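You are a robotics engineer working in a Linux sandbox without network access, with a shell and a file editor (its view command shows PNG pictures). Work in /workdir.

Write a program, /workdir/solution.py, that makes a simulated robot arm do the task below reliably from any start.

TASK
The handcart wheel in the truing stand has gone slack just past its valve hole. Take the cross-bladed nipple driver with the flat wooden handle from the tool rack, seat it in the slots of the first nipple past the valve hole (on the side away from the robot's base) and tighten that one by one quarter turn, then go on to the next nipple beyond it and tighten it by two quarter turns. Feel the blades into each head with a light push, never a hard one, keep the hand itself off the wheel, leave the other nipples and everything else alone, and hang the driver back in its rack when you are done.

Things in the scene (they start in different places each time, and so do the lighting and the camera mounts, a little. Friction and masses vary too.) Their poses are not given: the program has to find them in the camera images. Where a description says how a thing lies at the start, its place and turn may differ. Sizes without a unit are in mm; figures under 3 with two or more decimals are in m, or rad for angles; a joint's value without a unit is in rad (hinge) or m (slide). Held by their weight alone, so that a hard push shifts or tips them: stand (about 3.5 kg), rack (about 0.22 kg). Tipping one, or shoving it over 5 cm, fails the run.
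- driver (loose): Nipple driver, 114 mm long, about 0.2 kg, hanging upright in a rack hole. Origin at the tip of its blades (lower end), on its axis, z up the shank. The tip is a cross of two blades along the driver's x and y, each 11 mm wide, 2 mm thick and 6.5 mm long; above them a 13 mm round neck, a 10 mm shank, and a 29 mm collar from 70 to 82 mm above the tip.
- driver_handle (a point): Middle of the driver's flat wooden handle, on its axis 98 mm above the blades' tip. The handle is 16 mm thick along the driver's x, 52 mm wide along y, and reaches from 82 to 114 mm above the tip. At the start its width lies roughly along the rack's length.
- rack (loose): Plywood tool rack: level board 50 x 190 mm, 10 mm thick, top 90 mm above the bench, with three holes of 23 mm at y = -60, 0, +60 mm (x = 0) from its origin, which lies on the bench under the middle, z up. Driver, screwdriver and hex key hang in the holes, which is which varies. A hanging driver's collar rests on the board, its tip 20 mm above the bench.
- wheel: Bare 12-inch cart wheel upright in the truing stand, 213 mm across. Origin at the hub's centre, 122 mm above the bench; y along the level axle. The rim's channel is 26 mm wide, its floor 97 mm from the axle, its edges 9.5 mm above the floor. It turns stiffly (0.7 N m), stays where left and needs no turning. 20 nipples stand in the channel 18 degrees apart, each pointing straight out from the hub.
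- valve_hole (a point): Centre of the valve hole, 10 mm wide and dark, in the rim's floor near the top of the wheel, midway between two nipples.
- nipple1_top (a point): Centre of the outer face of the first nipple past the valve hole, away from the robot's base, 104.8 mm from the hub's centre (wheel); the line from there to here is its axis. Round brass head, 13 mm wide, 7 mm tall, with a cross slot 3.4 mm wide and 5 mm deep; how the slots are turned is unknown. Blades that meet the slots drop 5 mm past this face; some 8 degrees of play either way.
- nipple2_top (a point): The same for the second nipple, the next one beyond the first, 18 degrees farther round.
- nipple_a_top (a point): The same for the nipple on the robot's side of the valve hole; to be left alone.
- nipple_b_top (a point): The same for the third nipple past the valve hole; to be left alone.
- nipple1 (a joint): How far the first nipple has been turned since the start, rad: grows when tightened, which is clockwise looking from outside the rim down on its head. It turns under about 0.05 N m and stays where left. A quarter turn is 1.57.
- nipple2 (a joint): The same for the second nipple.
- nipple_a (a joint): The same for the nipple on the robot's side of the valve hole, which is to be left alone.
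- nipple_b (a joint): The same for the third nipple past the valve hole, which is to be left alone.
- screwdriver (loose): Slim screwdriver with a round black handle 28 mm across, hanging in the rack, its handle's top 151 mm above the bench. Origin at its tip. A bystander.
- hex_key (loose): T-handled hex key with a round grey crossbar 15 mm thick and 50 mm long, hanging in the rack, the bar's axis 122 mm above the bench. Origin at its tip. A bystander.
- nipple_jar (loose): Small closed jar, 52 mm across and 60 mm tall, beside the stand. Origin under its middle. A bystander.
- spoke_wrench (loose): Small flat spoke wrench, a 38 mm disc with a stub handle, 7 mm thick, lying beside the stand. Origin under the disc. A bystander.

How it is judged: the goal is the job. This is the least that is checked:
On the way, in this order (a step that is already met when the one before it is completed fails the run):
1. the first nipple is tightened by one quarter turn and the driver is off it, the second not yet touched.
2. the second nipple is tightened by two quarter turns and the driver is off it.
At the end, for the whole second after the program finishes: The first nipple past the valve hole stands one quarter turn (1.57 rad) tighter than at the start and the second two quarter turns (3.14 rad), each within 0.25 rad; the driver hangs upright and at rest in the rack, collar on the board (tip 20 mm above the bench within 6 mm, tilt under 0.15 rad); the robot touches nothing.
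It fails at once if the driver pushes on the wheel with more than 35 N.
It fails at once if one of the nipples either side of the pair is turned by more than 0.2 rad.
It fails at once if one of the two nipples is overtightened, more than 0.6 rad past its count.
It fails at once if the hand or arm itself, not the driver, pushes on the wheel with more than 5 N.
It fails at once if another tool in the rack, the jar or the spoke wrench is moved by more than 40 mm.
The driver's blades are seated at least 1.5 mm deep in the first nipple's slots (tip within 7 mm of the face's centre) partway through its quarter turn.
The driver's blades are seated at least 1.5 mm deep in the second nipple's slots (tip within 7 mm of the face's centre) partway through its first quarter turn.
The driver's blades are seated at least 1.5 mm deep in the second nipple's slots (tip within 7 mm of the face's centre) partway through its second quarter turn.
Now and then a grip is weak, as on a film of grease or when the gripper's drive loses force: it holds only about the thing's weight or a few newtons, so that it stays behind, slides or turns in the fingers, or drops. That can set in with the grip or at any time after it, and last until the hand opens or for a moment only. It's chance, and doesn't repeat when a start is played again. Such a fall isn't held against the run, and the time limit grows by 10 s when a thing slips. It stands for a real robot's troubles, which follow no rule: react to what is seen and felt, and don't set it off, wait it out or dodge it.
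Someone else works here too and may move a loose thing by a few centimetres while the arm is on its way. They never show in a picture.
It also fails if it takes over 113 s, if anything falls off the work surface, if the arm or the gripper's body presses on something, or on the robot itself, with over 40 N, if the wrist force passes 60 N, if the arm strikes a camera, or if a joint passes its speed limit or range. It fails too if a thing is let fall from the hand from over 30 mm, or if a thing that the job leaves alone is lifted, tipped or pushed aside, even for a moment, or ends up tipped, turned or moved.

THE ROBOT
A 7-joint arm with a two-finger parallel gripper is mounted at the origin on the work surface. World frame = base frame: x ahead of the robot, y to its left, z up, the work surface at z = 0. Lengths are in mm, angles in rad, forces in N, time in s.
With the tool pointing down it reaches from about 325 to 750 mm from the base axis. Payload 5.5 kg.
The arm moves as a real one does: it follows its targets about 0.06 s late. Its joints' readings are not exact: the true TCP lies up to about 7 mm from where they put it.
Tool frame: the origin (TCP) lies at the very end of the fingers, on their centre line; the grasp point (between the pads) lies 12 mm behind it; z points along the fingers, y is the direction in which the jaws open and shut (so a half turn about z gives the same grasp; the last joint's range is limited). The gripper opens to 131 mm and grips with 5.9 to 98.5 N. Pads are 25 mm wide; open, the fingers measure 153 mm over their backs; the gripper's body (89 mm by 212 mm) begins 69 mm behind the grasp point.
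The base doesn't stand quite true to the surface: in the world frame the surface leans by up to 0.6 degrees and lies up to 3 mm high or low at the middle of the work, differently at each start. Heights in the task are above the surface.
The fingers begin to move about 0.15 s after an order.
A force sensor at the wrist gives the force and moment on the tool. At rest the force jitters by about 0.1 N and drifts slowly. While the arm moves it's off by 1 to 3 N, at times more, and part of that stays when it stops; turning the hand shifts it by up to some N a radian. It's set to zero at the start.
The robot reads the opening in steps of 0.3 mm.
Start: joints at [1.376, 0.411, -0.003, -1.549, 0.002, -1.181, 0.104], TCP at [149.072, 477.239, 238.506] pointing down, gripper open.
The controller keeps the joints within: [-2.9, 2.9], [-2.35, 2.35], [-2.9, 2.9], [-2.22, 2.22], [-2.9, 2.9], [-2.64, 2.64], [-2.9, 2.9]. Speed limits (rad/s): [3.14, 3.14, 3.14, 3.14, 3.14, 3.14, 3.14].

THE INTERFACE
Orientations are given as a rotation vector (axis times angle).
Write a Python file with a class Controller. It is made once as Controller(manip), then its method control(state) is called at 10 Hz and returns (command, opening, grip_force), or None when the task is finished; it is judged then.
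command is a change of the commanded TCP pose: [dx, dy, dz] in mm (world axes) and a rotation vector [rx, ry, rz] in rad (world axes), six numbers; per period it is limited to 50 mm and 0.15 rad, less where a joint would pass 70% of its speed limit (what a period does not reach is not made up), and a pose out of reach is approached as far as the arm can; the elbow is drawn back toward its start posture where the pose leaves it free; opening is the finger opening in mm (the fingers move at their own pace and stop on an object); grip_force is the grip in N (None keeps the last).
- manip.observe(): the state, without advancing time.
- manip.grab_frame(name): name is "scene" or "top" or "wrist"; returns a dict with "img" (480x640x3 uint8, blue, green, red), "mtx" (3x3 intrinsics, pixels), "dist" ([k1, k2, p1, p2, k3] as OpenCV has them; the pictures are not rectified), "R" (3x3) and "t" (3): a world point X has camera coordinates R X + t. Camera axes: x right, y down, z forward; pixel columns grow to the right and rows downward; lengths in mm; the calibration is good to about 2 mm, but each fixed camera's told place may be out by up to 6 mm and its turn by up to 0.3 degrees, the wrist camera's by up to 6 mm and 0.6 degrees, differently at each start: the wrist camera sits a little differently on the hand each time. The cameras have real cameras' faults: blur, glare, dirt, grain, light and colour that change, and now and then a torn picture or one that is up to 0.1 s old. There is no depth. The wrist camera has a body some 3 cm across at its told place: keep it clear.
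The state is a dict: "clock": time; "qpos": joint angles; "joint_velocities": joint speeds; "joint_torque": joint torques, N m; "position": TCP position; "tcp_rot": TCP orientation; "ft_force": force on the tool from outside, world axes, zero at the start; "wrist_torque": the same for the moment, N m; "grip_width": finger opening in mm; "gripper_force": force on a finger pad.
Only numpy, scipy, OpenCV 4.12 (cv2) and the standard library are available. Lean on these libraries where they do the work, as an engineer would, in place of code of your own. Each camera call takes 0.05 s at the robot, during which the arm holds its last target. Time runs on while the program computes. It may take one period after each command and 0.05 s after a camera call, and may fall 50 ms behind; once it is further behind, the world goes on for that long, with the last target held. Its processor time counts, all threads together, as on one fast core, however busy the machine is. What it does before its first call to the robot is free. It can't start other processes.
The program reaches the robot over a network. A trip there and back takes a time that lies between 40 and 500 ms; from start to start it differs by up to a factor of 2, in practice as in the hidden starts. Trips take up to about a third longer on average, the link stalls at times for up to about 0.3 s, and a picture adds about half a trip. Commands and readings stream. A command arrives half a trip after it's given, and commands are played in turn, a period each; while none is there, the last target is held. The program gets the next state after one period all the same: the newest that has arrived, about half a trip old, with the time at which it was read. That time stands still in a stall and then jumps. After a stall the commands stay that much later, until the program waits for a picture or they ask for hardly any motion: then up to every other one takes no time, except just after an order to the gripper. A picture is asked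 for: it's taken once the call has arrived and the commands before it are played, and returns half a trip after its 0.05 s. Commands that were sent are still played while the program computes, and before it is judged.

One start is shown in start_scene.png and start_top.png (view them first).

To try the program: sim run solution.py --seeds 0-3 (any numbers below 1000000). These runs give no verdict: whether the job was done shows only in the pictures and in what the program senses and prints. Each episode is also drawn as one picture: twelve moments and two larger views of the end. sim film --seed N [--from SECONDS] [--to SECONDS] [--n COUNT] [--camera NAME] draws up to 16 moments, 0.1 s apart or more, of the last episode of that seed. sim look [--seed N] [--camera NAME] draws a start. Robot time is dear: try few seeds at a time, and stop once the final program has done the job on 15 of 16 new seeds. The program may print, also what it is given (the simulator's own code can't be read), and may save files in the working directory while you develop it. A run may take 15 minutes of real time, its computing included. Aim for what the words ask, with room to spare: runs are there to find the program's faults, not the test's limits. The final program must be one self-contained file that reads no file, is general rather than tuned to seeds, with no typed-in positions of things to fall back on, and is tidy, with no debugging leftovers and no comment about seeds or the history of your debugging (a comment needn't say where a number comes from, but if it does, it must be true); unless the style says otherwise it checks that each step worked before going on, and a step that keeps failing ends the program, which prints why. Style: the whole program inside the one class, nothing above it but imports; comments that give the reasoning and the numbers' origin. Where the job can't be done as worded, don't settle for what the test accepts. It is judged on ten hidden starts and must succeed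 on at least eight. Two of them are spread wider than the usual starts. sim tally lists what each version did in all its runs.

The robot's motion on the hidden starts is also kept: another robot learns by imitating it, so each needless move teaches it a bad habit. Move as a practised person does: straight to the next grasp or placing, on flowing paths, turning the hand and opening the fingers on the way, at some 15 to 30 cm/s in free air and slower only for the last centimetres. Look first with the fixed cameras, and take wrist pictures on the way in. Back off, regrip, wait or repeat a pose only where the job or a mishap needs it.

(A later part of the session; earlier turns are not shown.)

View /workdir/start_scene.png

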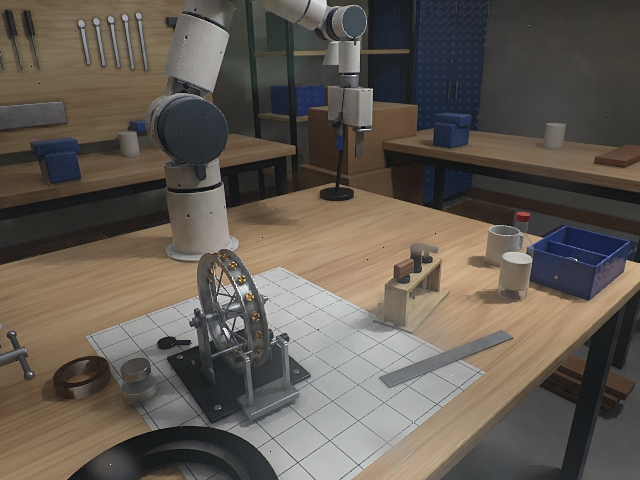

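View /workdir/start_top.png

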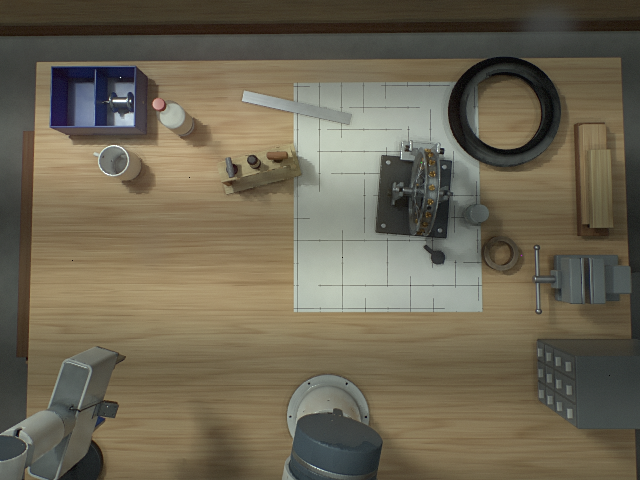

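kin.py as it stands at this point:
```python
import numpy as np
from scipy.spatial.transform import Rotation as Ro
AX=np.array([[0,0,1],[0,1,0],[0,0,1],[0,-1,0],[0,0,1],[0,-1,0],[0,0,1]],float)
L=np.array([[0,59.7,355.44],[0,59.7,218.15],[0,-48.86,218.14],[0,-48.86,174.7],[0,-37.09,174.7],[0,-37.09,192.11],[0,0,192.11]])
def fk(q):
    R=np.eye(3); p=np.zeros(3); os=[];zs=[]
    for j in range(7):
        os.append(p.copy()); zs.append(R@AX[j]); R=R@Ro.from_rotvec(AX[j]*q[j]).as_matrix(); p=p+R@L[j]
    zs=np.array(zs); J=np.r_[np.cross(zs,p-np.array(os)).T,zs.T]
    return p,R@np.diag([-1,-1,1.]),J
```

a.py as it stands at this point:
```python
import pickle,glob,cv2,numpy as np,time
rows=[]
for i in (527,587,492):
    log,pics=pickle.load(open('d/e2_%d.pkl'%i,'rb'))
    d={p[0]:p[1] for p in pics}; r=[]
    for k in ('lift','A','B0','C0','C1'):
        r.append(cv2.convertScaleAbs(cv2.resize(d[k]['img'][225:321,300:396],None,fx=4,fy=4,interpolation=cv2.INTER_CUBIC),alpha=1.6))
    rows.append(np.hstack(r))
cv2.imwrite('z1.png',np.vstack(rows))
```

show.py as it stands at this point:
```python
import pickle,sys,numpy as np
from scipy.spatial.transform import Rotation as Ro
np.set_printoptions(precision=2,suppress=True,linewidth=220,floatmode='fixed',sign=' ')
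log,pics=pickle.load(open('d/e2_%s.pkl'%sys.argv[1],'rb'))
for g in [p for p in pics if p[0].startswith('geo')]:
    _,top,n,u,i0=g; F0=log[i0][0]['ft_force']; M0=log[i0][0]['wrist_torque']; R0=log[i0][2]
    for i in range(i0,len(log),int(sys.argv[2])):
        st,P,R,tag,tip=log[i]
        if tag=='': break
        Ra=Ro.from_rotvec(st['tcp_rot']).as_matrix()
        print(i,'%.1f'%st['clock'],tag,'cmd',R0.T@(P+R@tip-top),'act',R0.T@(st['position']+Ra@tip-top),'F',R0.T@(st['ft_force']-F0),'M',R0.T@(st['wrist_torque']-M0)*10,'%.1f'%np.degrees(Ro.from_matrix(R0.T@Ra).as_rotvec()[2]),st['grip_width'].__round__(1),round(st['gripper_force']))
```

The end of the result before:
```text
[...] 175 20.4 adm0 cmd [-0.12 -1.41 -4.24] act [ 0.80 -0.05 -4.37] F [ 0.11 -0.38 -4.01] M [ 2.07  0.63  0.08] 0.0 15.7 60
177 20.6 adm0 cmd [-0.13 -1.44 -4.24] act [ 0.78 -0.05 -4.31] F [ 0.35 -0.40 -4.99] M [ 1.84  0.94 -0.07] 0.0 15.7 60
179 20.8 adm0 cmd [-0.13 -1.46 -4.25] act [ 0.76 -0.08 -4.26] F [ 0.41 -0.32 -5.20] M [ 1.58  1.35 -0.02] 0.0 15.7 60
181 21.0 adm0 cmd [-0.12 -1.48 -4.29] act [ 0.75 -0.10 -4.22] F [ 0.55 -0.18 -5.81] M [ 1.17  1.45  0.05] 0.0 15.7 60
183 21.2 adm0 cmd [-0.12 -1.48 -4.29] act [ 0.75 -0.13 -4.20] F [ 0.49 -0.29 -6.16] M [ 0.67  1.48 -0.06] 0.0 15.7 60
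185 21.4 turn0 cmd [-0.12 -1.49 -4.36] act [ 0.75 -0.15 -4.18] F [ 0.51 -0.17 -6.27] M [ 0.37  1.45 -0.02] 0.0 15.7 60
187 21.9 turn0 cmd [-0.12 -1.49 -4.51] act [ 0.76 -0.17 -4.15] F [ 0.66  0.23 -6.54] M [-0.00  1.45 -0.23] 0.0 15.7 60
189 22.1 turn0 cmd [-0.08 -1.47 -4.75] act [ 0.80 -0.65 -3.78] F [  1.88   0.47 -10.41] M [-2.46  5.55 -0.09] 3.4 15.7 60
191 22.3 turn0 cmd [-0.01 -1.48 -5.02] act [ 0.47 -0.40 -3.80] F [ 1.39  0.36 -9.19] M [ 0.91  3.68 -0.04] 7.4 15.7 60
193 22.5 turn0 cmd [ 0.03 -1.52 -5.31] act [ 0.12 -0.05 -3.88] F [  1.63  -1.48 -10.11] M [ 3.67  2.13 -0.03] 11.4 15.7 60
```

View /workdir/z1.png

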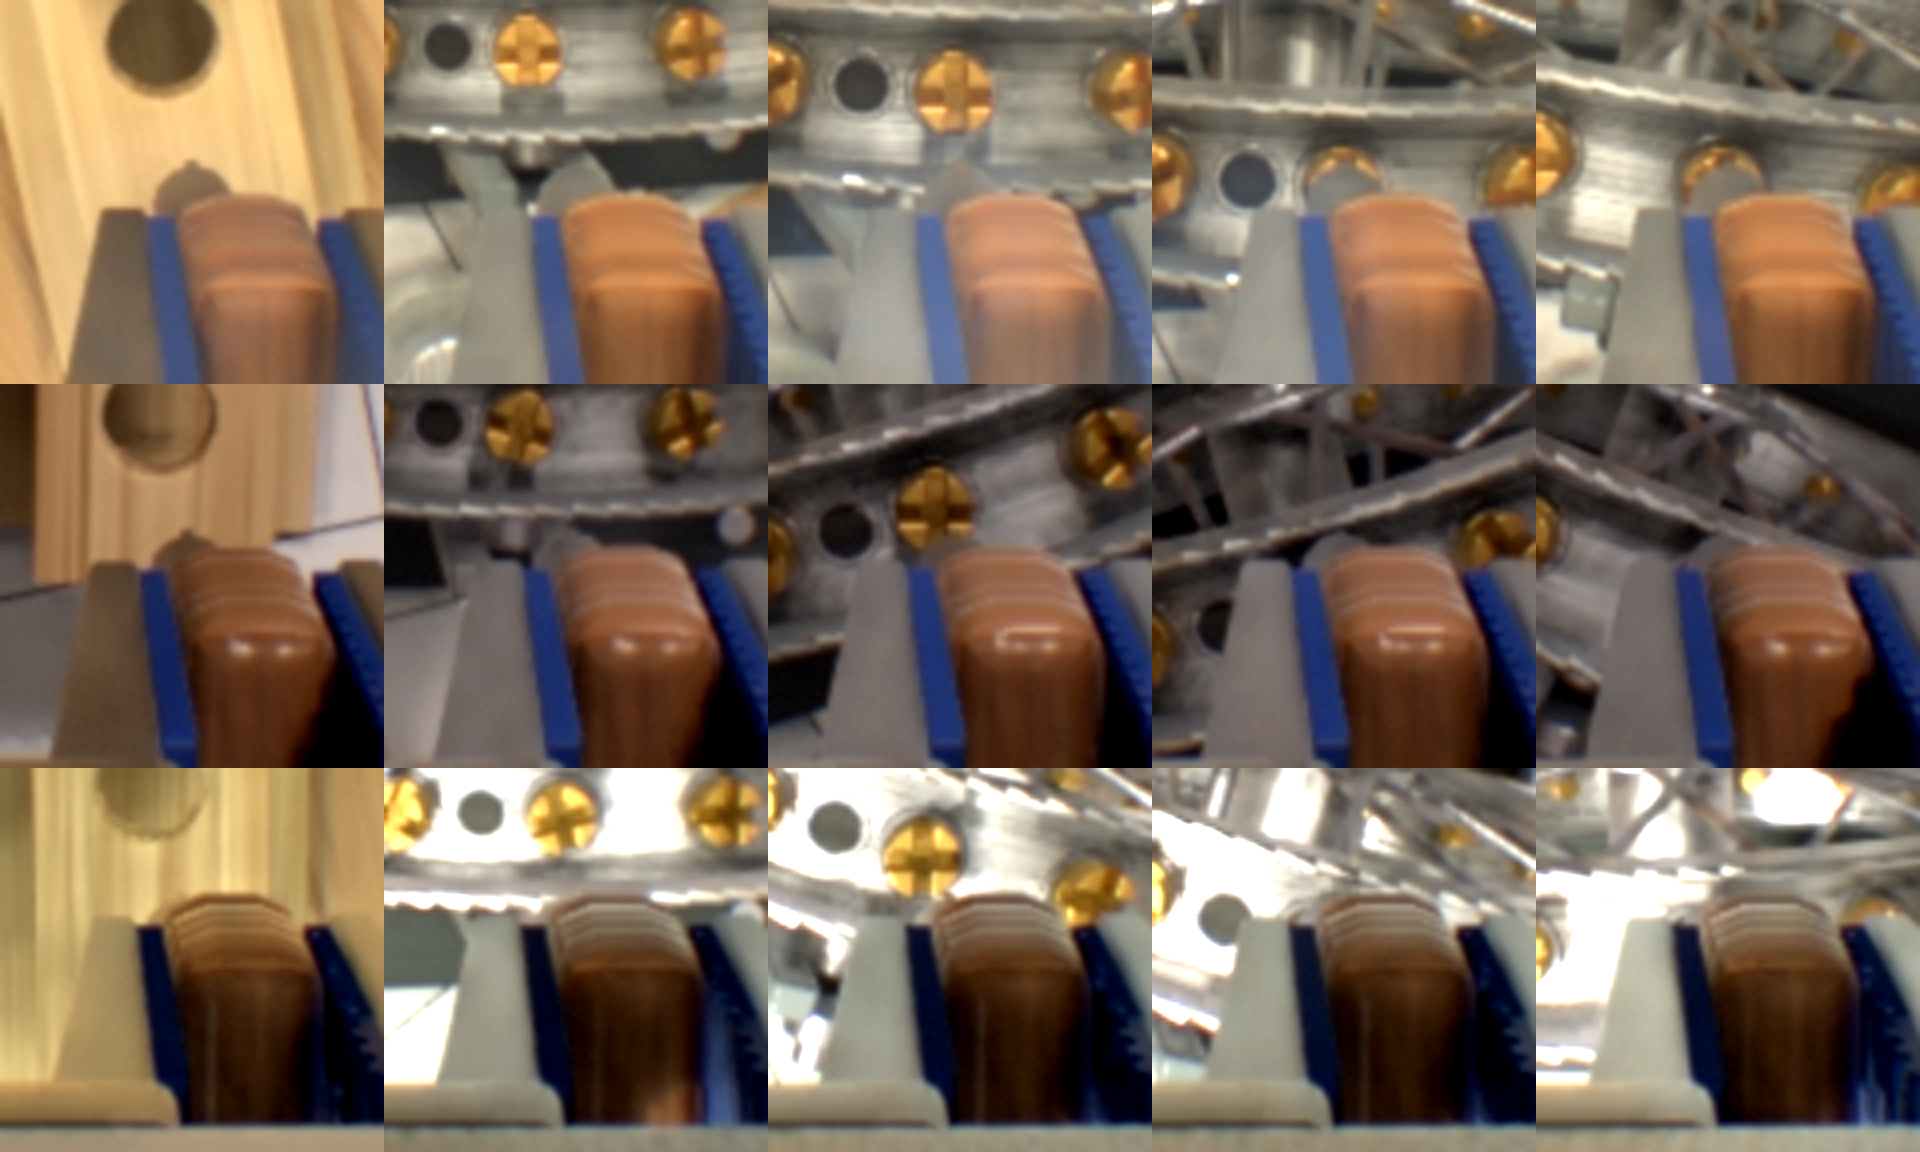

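```bash
cd /workdir; cat > a.py <<'E'
import pickle,sys,numpy as np
from kin import *
np.set_printoptions(precision=1,suppress=True,linewidth=220,floatmode='fixed',sign=' ')
log,pics=pickle.load(open('d/e2_527.pkl','rb'))
for i in list(range(161,245,2)):
    st,P,R,tag,tip=log[i]
    print(i,tag,(st['qpos']-log[175][0]['qpos'])*1000,st['joint_torque'],st['ft_force'],P-log[175][1],st['position']-log[175][1])
print(log[175][0]['qpos'])
E
python3 a.py;  python3 show.py 527 2 | sed -n '120,190p'
```

```text
161 down0 [ 5.5 -3.7 -4.2  4.1  0.2 -6.8  2.1] [-11.5 -26.8   9.5  15.8  -5.7   3.2   0.2] [ 0.1  0.0 -2.4] [-0.4  1.0  2.3] [-0.1  0.3  3.4]
163 down0 [ 4.7 -3.7 -3.6  3.4  0.1 -5.8  2.1] [-11.6 -17.4   9.5  15.8  -5.8   3.2  -0.1] [ 0.0  0.1 -2.2] [-0.4  0.9  1.9] [-0.1  0.2  3.2]
165 down0 [ 4.0 -3.5 -2.9  2.6  0.0 -4.8  2.1] [-11.6 -12.1   9.6  15.6  -5.7   3.3  -0.3] [ 0.3  0.2 -2.0] [-0.4  0.8  1.5] [-0.0  0.1  2.8]
167 down0 [ 3.2 -1.9 -2.3  1.8  0.0 -3.8  2.1] [-11.5 -14.4   9.5  15.8  -5.8   3.2  -0.7] [ 0.2  0.3 -2.4] [-0.3  0.6  1.1] [-0.1  0.0  1.7]
169 down0 [ 2.5 -1.4 -1.7  1.0  0.0 -2.6  1.4] [-11.5 -13.8   9.5  15.7  -5.8   3.2  -0.7] [-0.0  0.1 -2.4] [-0.2  0.4  0.8] [-0.1 -0.1  1.2]
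171 down0 [ 1.6 -0.8 -1.1  0.4  0.0 -1.6  0.8] [-11.5 -14.0   9.5  15.7  -5.8   3.2  -0.6] [ 0.1  0.2 -2.4] [-0.1  0.2  0.4] [-0.0 -0.3  0.8]
173 down0 [ 0.8 -0.3 -0.5  0.0  0.0 -0.7  0.4] [-11.4 -13.9   9.5  15.6  -5.9   3.3  -0.6] [-0.3  0.1 -1.9] [ 0.0  0.0  0.0] [ 0.1 -0.5  0.4]
175 hold0 [ 0.0  0.0  0.0  0.0  0.0  0.0  0.0] [-11.7 -12.4   9.6  14.9  -5.8   3.5  -0.7] [-0.9  1.1  1.4] [ 0.0  0.0  0.0] [ 0.2 -0.7  0.3]
177 hold0 [-0.7  0.2  0.5 -0.1 -0.0  0.6 -0.3] [-11.7 -10.9   9.7  13.9  -5.7   3.8  -0.7] [-2.0  2.2  5.7] [ 0.0  0.0  0.0] [ 0.4 -0.9  0.2]
179 hold0 [-1.1  0.2  0.9 -0.2 -0.1  0.6 -0.3] [-11.8 -11.8   9.8  13.7  -5.9   3.8  -0.6] [-2.3  2.3  6.4] [ 0.0  0.0  0.0] [ 0.4 -0.9  0.2]
181 adm0 [-1.4  0.1  1.3 -0.2 -0.1  0.5 -0.3] [-11.8 -12.8  10.0  13.6  -6.1   3.8  -0.6] [-2.6  2.4  7.1] [-0.1  0.1  0.2] [ 0.4 -0.9  0.1]
183 adm0 [-1.7  0.1  1.7 -0.3 -0.2  0.5 -0.3] [-11.6 -14.6  10.0  13.4  -5.7   3.7  -0.6] [-2.6  2.6  7.4] [-0.1  0.2  0.4] [ 0.4 -1.0  0.1]
185 adm0 [-1.8  0.1  2.1 -0.3 -0.7  0.4 -0.2] [-11.8 -18.6   9.9  13.4  -5.6   3.3  -0.4] [-2.8  2.9  7.8] [-0.2  0.3  0.6] [ 0.4 -1.0  0.1]
187 adm0 [-1.9  0.1  2.4 -0.3 -0.9  0.4 -0.2] [-11.9 -21.9  10.0  13.4  -5.6   2.8  -0.3] [-2.9  2.8  8.1] [-0.3  0.4  0.9] [ 0.5 -1.0  0.1]
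189 adm0 [-2.0  0.1  2.6 -0.3 -1.2  0.4 -0.2] [-11.9 -25.9  10.0  13.4  -5.5   2.3  -0.2] [-3.2  2.9  8.3] [-0.4  0.5  1.1] [ 0.5 -0.9  0.1]
191 adm0 [-2.1  0.1  2.9 -0.3 -1.5  0.3 -0.2] [-11.8 -30.2  10.0  13.5  -5.6   1.7   0.0] [-3.3  2.8  8.3] [-0.5  0.7  1.3] [ 0.5 -0.9  0.1]
193 adm0 [-2.1  0.1  3.1 -0.4 -1.7  0.3 -0.2] [-11.8 -34.3  10.1  13.6  -5.5   1.1   0.1] [-3.6  2.8  8.6] [-0.6  0.8  1.6] [ 0.5 -0.9  0.1]
195 adm0 [-2.1  0.1  3.3 -0.4 -1.9  0.3 -0.2] [-11.7 -38.0  10.2  13.6  -5.5   0.6   0.2] [-3.6  2.9  8.6] [-0.7  0.9  1.8] [ 0.6 -0.9  0.1]
197 adm0 [-2.1  0.1  3.5 -0.4 -2.1  0.2 -0.2] [-11.6 -42.2  10.2  13.7  -5.5  -0.1   0.3] [-3.6  2.8  8.7] [-0.8  1.0  2.1] [ 0.6 -0.9  0.1]
199 adm0 [-2.1  0.1  3.6 -0.4 -2.3  0.1 -0.2] [-11.4 -46.1  10.2  13.9  -5.4  -0.3   0.4] [-3.6  2.7  8.5] [-0.9  1.1  2.4] [ 0.6 -0.9  0.1]
201 adm0 [-2.1  0.1  3.8 -0.3 -2.5 -0.2 -0.2] [-11.2 -50.2  10.1  14.0  -5.4  -0.5   0.5] [-3.0  2.2  8.1] [-1.0  1.2  2.6] [ 0.5 -0.8  0.1]
203 adm0 [-2.1  0.1  3.9 -0.2 -2.7 -0.5 -0.3] [-11.0 -53.8  10.1  14.2  -5.4  -0.7   0.7] [-2.4  2.0  7.9] [-1.1  1.3  2.8] [ 0.5 -0.8  0.1]
205 adm0 [-2.1  0.1  4.1 -0.2 -2.8 -0.7 -0.3] [-10.9 -57.1  10.1  14.6  -5.3  -1.0   0.7] [-2.2  1.5  7.7] [-1.1  1.4  3.1] [ 0.5 -0.8  0.1]
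207 adm0 [-2.1  0.1  4.2 -0.1 -3.0 -0.9  0.1] [-10.8 -59.8  10.0  15.0  -5.4  -1.1   0.7] [-1.7  1.5  7.3] [-1.2  1.4  3.3] [ 0.4 -0.7  0.1]
209 adm0 [-2.1  0.1  4.4 -0.1 -3.2 -1.2  0.0] [-10.8 -62.4   9.9  15.6  -5.3  -1.3   0.7] [-1.3  1.0  7.1] [-1.2  1.5  3.5] [ 0.4 -0.7  0.1]
211 adm0 [-2.1  0.1  4.5 -0.0 -3.3 -1.4  0.4] [-10.9 -64.6   9.9  16.2  -5.3  -1.5   0.7] [-0.9  1.0  6.8] [-1.2  1.5  3.7] [ 0.4 -0.7  0.1]
213 adm0 [-2.1  0.1  4.6 -0.0 -3.5 -1.6  0.4] [-11.0 -66.3   9.9  16.9  -5.2  -1.6   0.7] [-0.4  0.5  6.8] [-1.2  1.5  3.8] [ 0.4 -0.6  0.1]
215 adm0 [-2.1  0.1  4.8  0.0 -3.6 -1.8  0.4] [-11.1 -65.8   9.9  17.7  -5.2  -1.8   0.8] [-0.4  0.3  6.5] [-1.2  1.5  4.0] [ 0.3 -0.6  0.1]
217 adm0 [-2.2 -1.4  5.1 -0.7 -3.4 -4.2  2.1] [-10.9 -68.7   9.5  19.8  -4.9  -2.0   0.7] [ 1.5 -1.2 -2.3] [-1.1  1.5  4.0] [-0.5  0.1  0.4]
219 adm0 [-2.1 -5.8  5.4 -0.6 -3.3 -6.8  3.4] [-11.0 -65.3   8.9  23.5  -4.7  -2.2   0.7] [ 2.5 -1.4 -1.8] [-1.0  1.5  3.8] [-1.0  0.7  2.3]
221 adm0 [-2.1 -7.2  5.4 -0.6 -3.3 -7.6  4.0] [-11.5 -66.2   8.8  26.6  -4.5  -2.4   0.7] [ 2.6 -1.4 -2.3] [-0.9  1.4  3.6] [-1.2  0.8  2.9]
223 adm0 [-2.1 -7.2  5.4 -0.6 -3.3 -7.7  4.2] [-12.3 -65.5   9.2  29.6  -4.2  -2.4   0.7] [ 2.8 -1.5 -2.2] [-0.7  1.4  3.4] [-1.2  0.8  2.9]
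225 adm0 [-2.1 -7.2  5.4 -0.5 -3.3 -7.7  4.3] [-13.6 -62.3   9.9  31.6  -3.8  -2.3   0.7] [ 2.8 -1.4 -2.3] [-0.6  1.3  3.3] [-1.2  0.8  2.9]
227 adm0 [-2.7 -7.2  5.4  0.2 -3.2 -8.2  4.5] [-11.6 -56.1  11.4  31.7  -3.6  -1.4   0.7] [ 1.6 -0.2 -2.1] [-0.5  1.3  3.1] [-1.2  0.5  3.2]
229 adm0 [-2.8 -7.2  6.2  0.4 -3.3 -8.4  4.5] [-11.3 -48.8   9.3  32.1  -3.3  -0.1   0.7] [ 0.9 -0.5 -2.3] [-0.4  1.3  2.9] [-0.9  0.7  3.2]
231 adm0 [-2.8 -7.2  6.2  0.4 -3.3 -8.5  4.5] [-10.9 -40.1   9.2  32.2  -2.9   1.6   0.7] [ 0.8 -0.4 -2.3] [-0.4  1.3  2.9] [-0.9  0.7  3.2]
233 turn0 [-2.8 -7.2  6.1  0.4 -3.3 -8.3  4.6] [-10.7 -30.8   9.2  32.1  -2.6   3.0   0.7] [ 0.3 -0.3 -2.1] [ 0.0  1.0  3.0] [-0.9  0.7  3.2]
235 turn0 [-2.7 -7.0  6.1  0.5 -3.3 -6.5 10.5] [ 0.6 -7.8  2.2 33.9 -1.2  3.2  1.0] [-0.5 -0.6 -2.0] [ 0.9  0.6  3.1] [-0.3  0.3  3.3]
237 turn0 [-0.3 -1.5  4.6  5.3 -3.4 -6.8 80.4] [ 11.2 -15.1 -17.3  33.5   2.2   2.9   0.8] [-1.7 -0.1 -2.7] [ 1.6  0.0  3.2] [ 1.5 -0.1  2.7]
239 turn0 [  5.4   2.6  -3.5   9.7  -1.0  -7.0 151.1] [ 11.2 -14.1 -15.7  33.9   2.0   2.4   0.8] [-1.8  0.4 -2.3] [ 2.4 -0.5  3.3] [ 2.0 -0.9  2.7]
241 turn0 [ 11.5   6.8 -11.7  14.4   1.6  -7.3 227.5] [ 11.1 -14.3 -15.5  34.0   2.0   2.1   0.8] [-3.6  0.7 -1.8] [ 3.0 -1.2  3.4] [ 2.6 -1.5  2.7]
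243 turn0 [ 16.4  10.3 -18.5  18.4   3.9  -7.5 295.0] [ 11.1 -14.4 -15.4  34.0   2.1   1.7   0.7] [-3.6  0.9 -1.4] [ 3.5 -1.8  3.5] [ 3.3 -2.1  2.8]
[-0.4  0.2 -0.1 -1.7  0.1 -1.0 -1.7]
394 42.8 down1 cmd [-0.92 -0.78  3.60] act [-0.71 -0.27  2.96] F [ 0.30  0.09  0.06] M [-0.06 -0.06 -0.03] 0.0 15.7 60
396 43.0 down1 cmd [-1.08 -0.65  4.00] act [-0.96 -0.31  3.64] F [ 0.01  0.05 -0.03] M [ 0.10 -0.02 -0.05] 0.0 15.7 60
398 43.2 down1 cmd [-1.23 -0.54  4.40] act [-1.09 -0.14  4.01] F [ 0.10  0.05 -0.15] M [ 0.07  0.05  0.21] 0.0 15.7 60
400 43.4 down1 cmd [-1.37 -0.45  4.80] act [-1.28  0.05  4.24] F [ 0.39 -0.09 -1.43] M [ 0.82  0.48  0.32] 0.0 15.7 60
402 43.6 hold1 cmd [-1.37 -0.45  4.80] act [-1.36  0.22  4.36] F [ 0.97 -0.93 -4.54] M [ 2.91  2.22  0.17] 0.0 15.7 60
404 43.8 hold1 cmd [-1.37 -0.45  4.80] act [-1.43  0.27  4.50] F [ 1.76 -1.27 -8.76] M [ 4.16  4.67 -0.02] 0.0 15.7 60
406 43.8 hold1 cmd [-1.37 -0.45  4.80] act [-1.42  0.27  4.50] F [ 1.96 -1.24 -8.65] M [ 4.21  4.49 -0.03] 0.0 15.7 60
408 44.2 adm1 cmd [-1.31 -0.47  4.63] act [-1.43  0.23  4.50] F [ 1.97 -0.82 -8.80] M [ 2.92  4.81  0.02] 0.0 15.7 60
410 44.4 adm1 cmd [-1.26 -0.49  4.47] act [-1.45  0.21  4.50] F [ 2.02 -0.76 -8.83] M [ 2.29  5.08 -0.03] 0.0 15.7 60
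412 44.6 adm1 cmd [-1.22 -0.51  4.32] act [-1.39  0.18  4.50] F [ 1.32 -0.68 -8.48] M [ 1.74  3.85  0.22] 0.0 15.7 60
414 44.8 adm1 cmd [-1.18 -0.52  4.17] act [-1.38  0.17  4.50] F [ 1.58 -0.49 -8.52] M [ 1.51  3.52  0.07] 0.0 15.7 60
416 45.0 adm1 cmd [-1.14 -0.52  4.03] act [-1.39  0.15  4.49] F [ 1.56 -0.33 -8.32] M [ 1.08  3.78 -0.07] 0.0 15.7 60
418 45.2 adm1 cmd [-1.10 -0.52  3.90] act [-1.39  0.14  4.48] F [ 1.41 -0.15 -8.18] M [ 0.91  3.68 -0.04] 0.0 15.7 60
420 45.4 adm1 cmd [-1.07 -0.52  3.77] act [-1.38  0.13  4.48] F [ 1.50 -0.27 -8.08] M [ 0.57  3.17  0.14] 0.0 15.7 60
422 45.5 adm1 cmd [-1.04 -0.51  3.64] act [-1.33  0.12  4.48] F [ 1.17 -0.04 -7.96] M [ 0.30  2.26  0.02] 0.0 15.7 60
424 45.8 adm1 cmd [-1.03 -0.50  3.52] act [-1.32  0.10  4.49] F [ 1.11  0.06 -7.66] M [-0.04  1.91  0.12] 0.0 15.7 60
426 46.0 adm1 cmd [-1.01 -0.49  3.40] act [-1.31  0.10  4.48] F [ 0.96  0.00 -7.75] M [-0.07  1.74  0.00] 0.0 15.7 60
428 46.2 adm1 cmd [-1.00 -0.48  3.29] act [-1.32  0.09  4.48] F [ 0.97  0.14 -7.68] M [-0.30  1.76  0.14] 0.0 15.7 60
430 46.4 adm1 cmd [-0.99 -0.46  3.17] act [-1.31  0.08  4.48] F [ 0.89  0.30 -7.51] M [-0.44  1.82 -0.02] 0.0 15.7 60
432 46.6 adm1 cmd [-0.97 -0.44  3.06] act [-1.31  0.08  4.47] F [ 0.93  0.32 -7.47] M [-0.57  1.65  0.03] 0.0 15.7 60
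434 46.8 adm1 cmd [-0.95 -0.42  2.90] act [-1.33  0.12  4.55] F [  1.22  -0.08 -10.32] M [ 0.49  2.73  0.02] 0.0 15.7 60
436 47.0 adm1 cmd [-0.93 -0.43  2.72] act [-1.33  0.16  4.52] F [ 1.12 -0.32 -9.23] M [ 1.31  2.56  0.13] 0.0 15.7 60
438 47.2 adm1 cmd [-0.92 -0.42  2.58] act [-1.31  0.11  4.49] F [ 0.92 -0.18 -8.01] M [ 0.42  1.68  0.17] 0.0 15.7 60
440 47.4 adm1 cmd [-0.91 -0.40  2.50] act [-1.29  0.06  4.43] F [ 0.62  0.29 -6.29] M [-1.11  0.94 -0.05] 0.0 15.7 60
442 47.6 adm1 cmd [-0.94 -0.38  2.61] act [-0.88 -0.49  4.20] F [ 0.02 -0.22 -0.81] M [-0.11 -0.49 -0.01] 0.0 15.7 60
444 47.8 adm1 cmd [-0.96 -0.38  2.81] act [-0.86 -0.14  3.58] F [ 0.18 -0.19  0.14] M [-0.05 -0.12  0.11] 0.0 15.7 60
446 48.0 adm1 cmd [-0.97 -0.37  3.00] act [-0.89  0.07  3.40] F [ 0.35  0.10  0.13] M [ 0.01  0.01  0.15] 0.0 15.7 60
448 48.2 adm1 cmd [-0.98 -0.36  3.20] act [-1.02 -0.04  3.40] F [ 0.24 -0.03  0.09] M [ 0.14 -0.16  0.09] 0.0 15.7 60
450 48.4 adm1 cmd [-1.00 -0.34  3.40] act [-1.05 -0.09  3.38] F [ 0.27  0.19  0.12] M [-0.07 -0.16  0.03] 0.0 15.7 60
452 48.6 adm1 cmd [-1.01 -0.33  3.59] act [-1.07 -0.07  3.35] F [ 0.28  0.03  0.09] M [-0.04 -0.00  0.02] 0.0 15.7 60
454 48.8 adm1 cmd [-1.02 -0.31  3.79] act [-1.07 -0.07  3.35] F [ 0.32  0.08  0.08] M [ 0.29 -0.04  0.10] 0.0 15.7 60
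456 49.0 adm1 cmd [-1.04 -0.32  3.99] act [-1.17  0.58  3.38] F [ 0.59 -0.58  0.15] M [ 1.60  0.50  0.05] 0.0 15.7 60
458 49.2 adm1 cmd [-1.04 -0.32  3.99] act [-1.44  0.68  3.38] F [ 1.11 -1.20 -0.21] M [ 4.11  2.61  0.22] 0.1 15.7 60
460 49.4 turn1 cmd [-1.04 -0.33  4.05] act [-1.37  0.62  3.90] F [ 0.58 -0.78  0.20] M [ 2.81  0.97  0.04] 0.0 15.7 60
462 49.9 turn1 cmd [-1.05 -0.32  4.16] act [-1.07  0.47  4.16] F [ 0.26 -0.02 -0.20] M [ 0.30 -0.19 -0.03] 0.3 15.7 60
464 50.1 turn1 cmd [-1.05 -0.26  3.87] act [-1.11 -0.10  4.55] F [ 0.80  0.85 -9.85] M [-3.21  1.67 -0.24] 4.5 15.7 60
466 50.3 turn1 cmd [-1.01 -0.27  3.57] act [-0.99  0.13  4.57] F [  1.77  -1.57 -11.93] M [ 5.64  4.11 -0.12] 9.0 15.7 60
468 50.5 turn1 cmd [-0.96 -0.36  3.28] act [-0.91  0.13  4.54] F [  2.30  -2.58 -10.12] M [ 7.73  4.56 -0.16] 13.4 15.7 60
470 50.7 turn1 cmd [-0.92 -0.43  3.01] act [-0.89  0.07  4.51] F [ 0.96 -1.71 -8.85] M [ 7.14  3.68 -0.21] 17.1 15.7 60
472 50.9 turn1 cmd [-0.89 -0.49  2.84] act [-0.87 -0.03  4.46] F [ 1.28 -1.64 -6.55] M [ 6.13  2.73 -0.28] 21.6 15.7 60
474 51.1 turn1 cmd [-0.88 -0.54  2.70] act [-0.87 -0.08  4.42] F [ 1.02 -1.47 -5.74] M [ 5.42  2.17 -0.32] 25.9 15.7 60
476 51.3 turn1 cmd [-0.86 -0.60  2.59] act [-0.86 -0.13  4.40] F [ 1.00 -1.76 -5.44] M [ 5.07  1.67 -0.41] 30.4 15.7 60
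478 51.5 turn1 cmd [-0.86 -0.65  2.50] act [-0.87 -0.18  4.38] F [ 0.81 -2.06 -4.97] M [ 4.77  1.61 -0.22] 34.8 15.7 60
480 51.7 turn1 cmd [-0.85 -0.70  2.42] act [-0.86 -0.22  4.36] F [ 0.51 -1.47 -4.61] M [ 4.70  1.42 -0.37] 39.0 15.7 60
482 51.9 turn1 cmd [-0.82 -0.77  2.35] act [-0.87 -0.26  4.35] F [ 1.38 -2.05 -4.57] M [ 4.64  1.59 -0.35] 43.3 15.7 60
484 52.1 turn1 cmd [-0.80 -0.80  2.27] act [-0.86 -0.30  4.34] F [ 0.92 -0.37 -4.46] M [ 4.52  1.32 -0.41] 47.7 15.7 60
486 52.3 turn1 cmd [-0.78 -0.84  2.24] act [-0.86 -0.35  4.32] F [ 0.98 -1.27 -2.86] M [ 4.33  1.40 -0.38] 52.0 15.7 60
488 52.5 turn1 cmd [-0.78 -0.89  2.24] act [-0.85 -0.37  4.32] F [ 0.28 -1.88 -3.14] M [ 4.22  1.44 -0.43] 56.2 15.7 60
490 52.7 turn1 cmd [-0.78 -0.97  2.20] act [-0.86 -0.41  4.32] F [ 0.65 -2.30 -3.66] M [ 4.30  1.57 -0.32] 60.9 15.7 60
492 52.9 turn1 cmd [-0.79 -1.04  2.18] act [-0.86 -0.44  4.32] F [ 0.32 -1.81 -3.38] M [ 4.29  1.70 -0.28] 65.3 15.7 60
494 53.1 turn1 cmd [-0.77 -1.05  2.17] act [-0.86 -0.47  4.32] F [ 0.94 -0.50 -2.94] M [ 3.77  1.96 -0.25] 69.6 15.7 60
496 53.3 turn1 cmd [-0.76 -1.12  2.14] act [-0.85 -0.50  4.31] F [ 0.46 -1.96 -3.33] M [ 4.20  2.16 -0.37] 74.0 15.7 60
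498 53.5 turn1 cmd [-0.77 -1.16  2.12] act [-0.84 -0.53  4.32] F [ 0.80 -1.38 -2.83] M [ 3.94  2.41 -0.31] 78.3 15.7 60
500 53.7 turn1 cmd [-0.73 -1.22  2.11] act [-0.83 -0.55  4.31] F [ 1.79 -1.65 -3.54] M [ 3.94  2.57 -0.38] 82.5 15.7 60
502 53.9 turn1 cmd [-0.68 -1.24  2.10] act [-0.83 -0.58  4.31] F [ 1.58 -0.70 -3.29] M [ 3.86  2.77 -0.25] 87.0 15.7 60
504 54.1 turn1 cmd [-0.67 -1.28  2.09] act [-0.81 -0.61  4.31] F [ 0.90 -1.43 -2.99] M [ 3.63  2.87 -0.34] 91.2 15.7 60
506 54.3 turn1 cmd [-0.66 -1.33  2.09] act [-0.80 -0.64  4.31] F [ 0.67 -1.37 -2.67] M [ 3.57  2.88 -0.36] 95.8 15.7 60
508 54.5 turn1 cmd [-0.66 -1.35  2.09] act [-0.69 -0.79  4.28] F [ 0.28 -0.22 -2.39] M [ 0.48  0.46 -0.34] 98.0 15.7 60
510 54.7 turn1 cmd [-0.68 -1.41  1.96] act [-0.69 -0.33  4.47] F [ 0.70 -2.62 -7.76] M [ 9.91  1.62 -0.64] 98.0 15.7 60
512 54.9 turn1 cmd [-0.67 -1.54  2.10] act [-0.69 -0.46  3.98] F [ 0.94 -2.72  1.87] M [ 6.94  2.21 -0.28] 98.0 15.7 60
514 55.1 turn1 cmd [-0.64 -1.60  2.27] act [-0.84 -0.55  2.59] F [ 1.52 -1.63  1.43] M [ 3.81  5.05 -0.25] 98.0 15.7 60
516 55.3 up cmd [-0.64 -1.60  0.88] act [-0.94 -0.62  2.46] F [ 2.46 -1.09  0.48] M [ 2.20  7.33 -0.12] 98.0 15.7 60
518 55.5 up cmd [-0.64 -1.60 -4.29] act [-1.02 -0.59  2.41] F [ 3.03 -1.49  1.26] M [ 3.17  9.08 -0.16] 98.0 15.7 60
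520 55.7 up cmd [ -0.64  -1.60 -11.25] act [-1.16 -0.85  0.96] F [ 3.01  0.04  1.87] M [-2.46  8.88  0.32] 98.0 15.7 60
522 55.9 up cmd [ -0.64  -1.60 -14.42] act [-2.85 -0.90 -7.19] F [ 0.51 -0.52 -0.10] M [-0.13 -0.53  0.03] 98.1 15.7 60
524 56.1 up cmd [ -0.60  -1.93 -14.73] act [ -1.93  -0.47 -12.94] F [-0.18 -0.11  0.04] M [-0.07 -0.25  0.17] 98.1 15.7 60
526 56.3 up cmd [ -0.13  -5.27 -14.73] act [ -1.69  -0.46 -14.34] F [ 0.09 -0.52  0.38] M [ 0.00 -0.35  0.15] 98.0 15.7 60
528 56.5 up cmd [  0.79 -11.80 -14.73] act [ -1.65  -0.68 -16.05] F [ 0.06 -0.04  0.28] M [-0.74 -0.44  0.27] 98.0 15.7 60
530 56.7 up cmd [  1.26 -15.14 -14.73] act [ -0.83  -7.16 -14.99] F [-0.01 -0.23  0.60] M [-0.25 -0.38  0.15] 98.0 15.7 60
532 56.9 up cmd [  1.31 -15.47 -14.73] act [  1.37 -11.79 -15.05] F [ 0.42  0.36  0.82] M [-0.10  0.09  0.15] 97.9 15.7 60
534 57.1 up cmd [  1.31 -15.47 -14.73] act [  0.52 -14.14 -14.64] F [ 0.00 -0.01  0.02] M [-0.27 -0.34  0.13] 98.0 15.7 60
```

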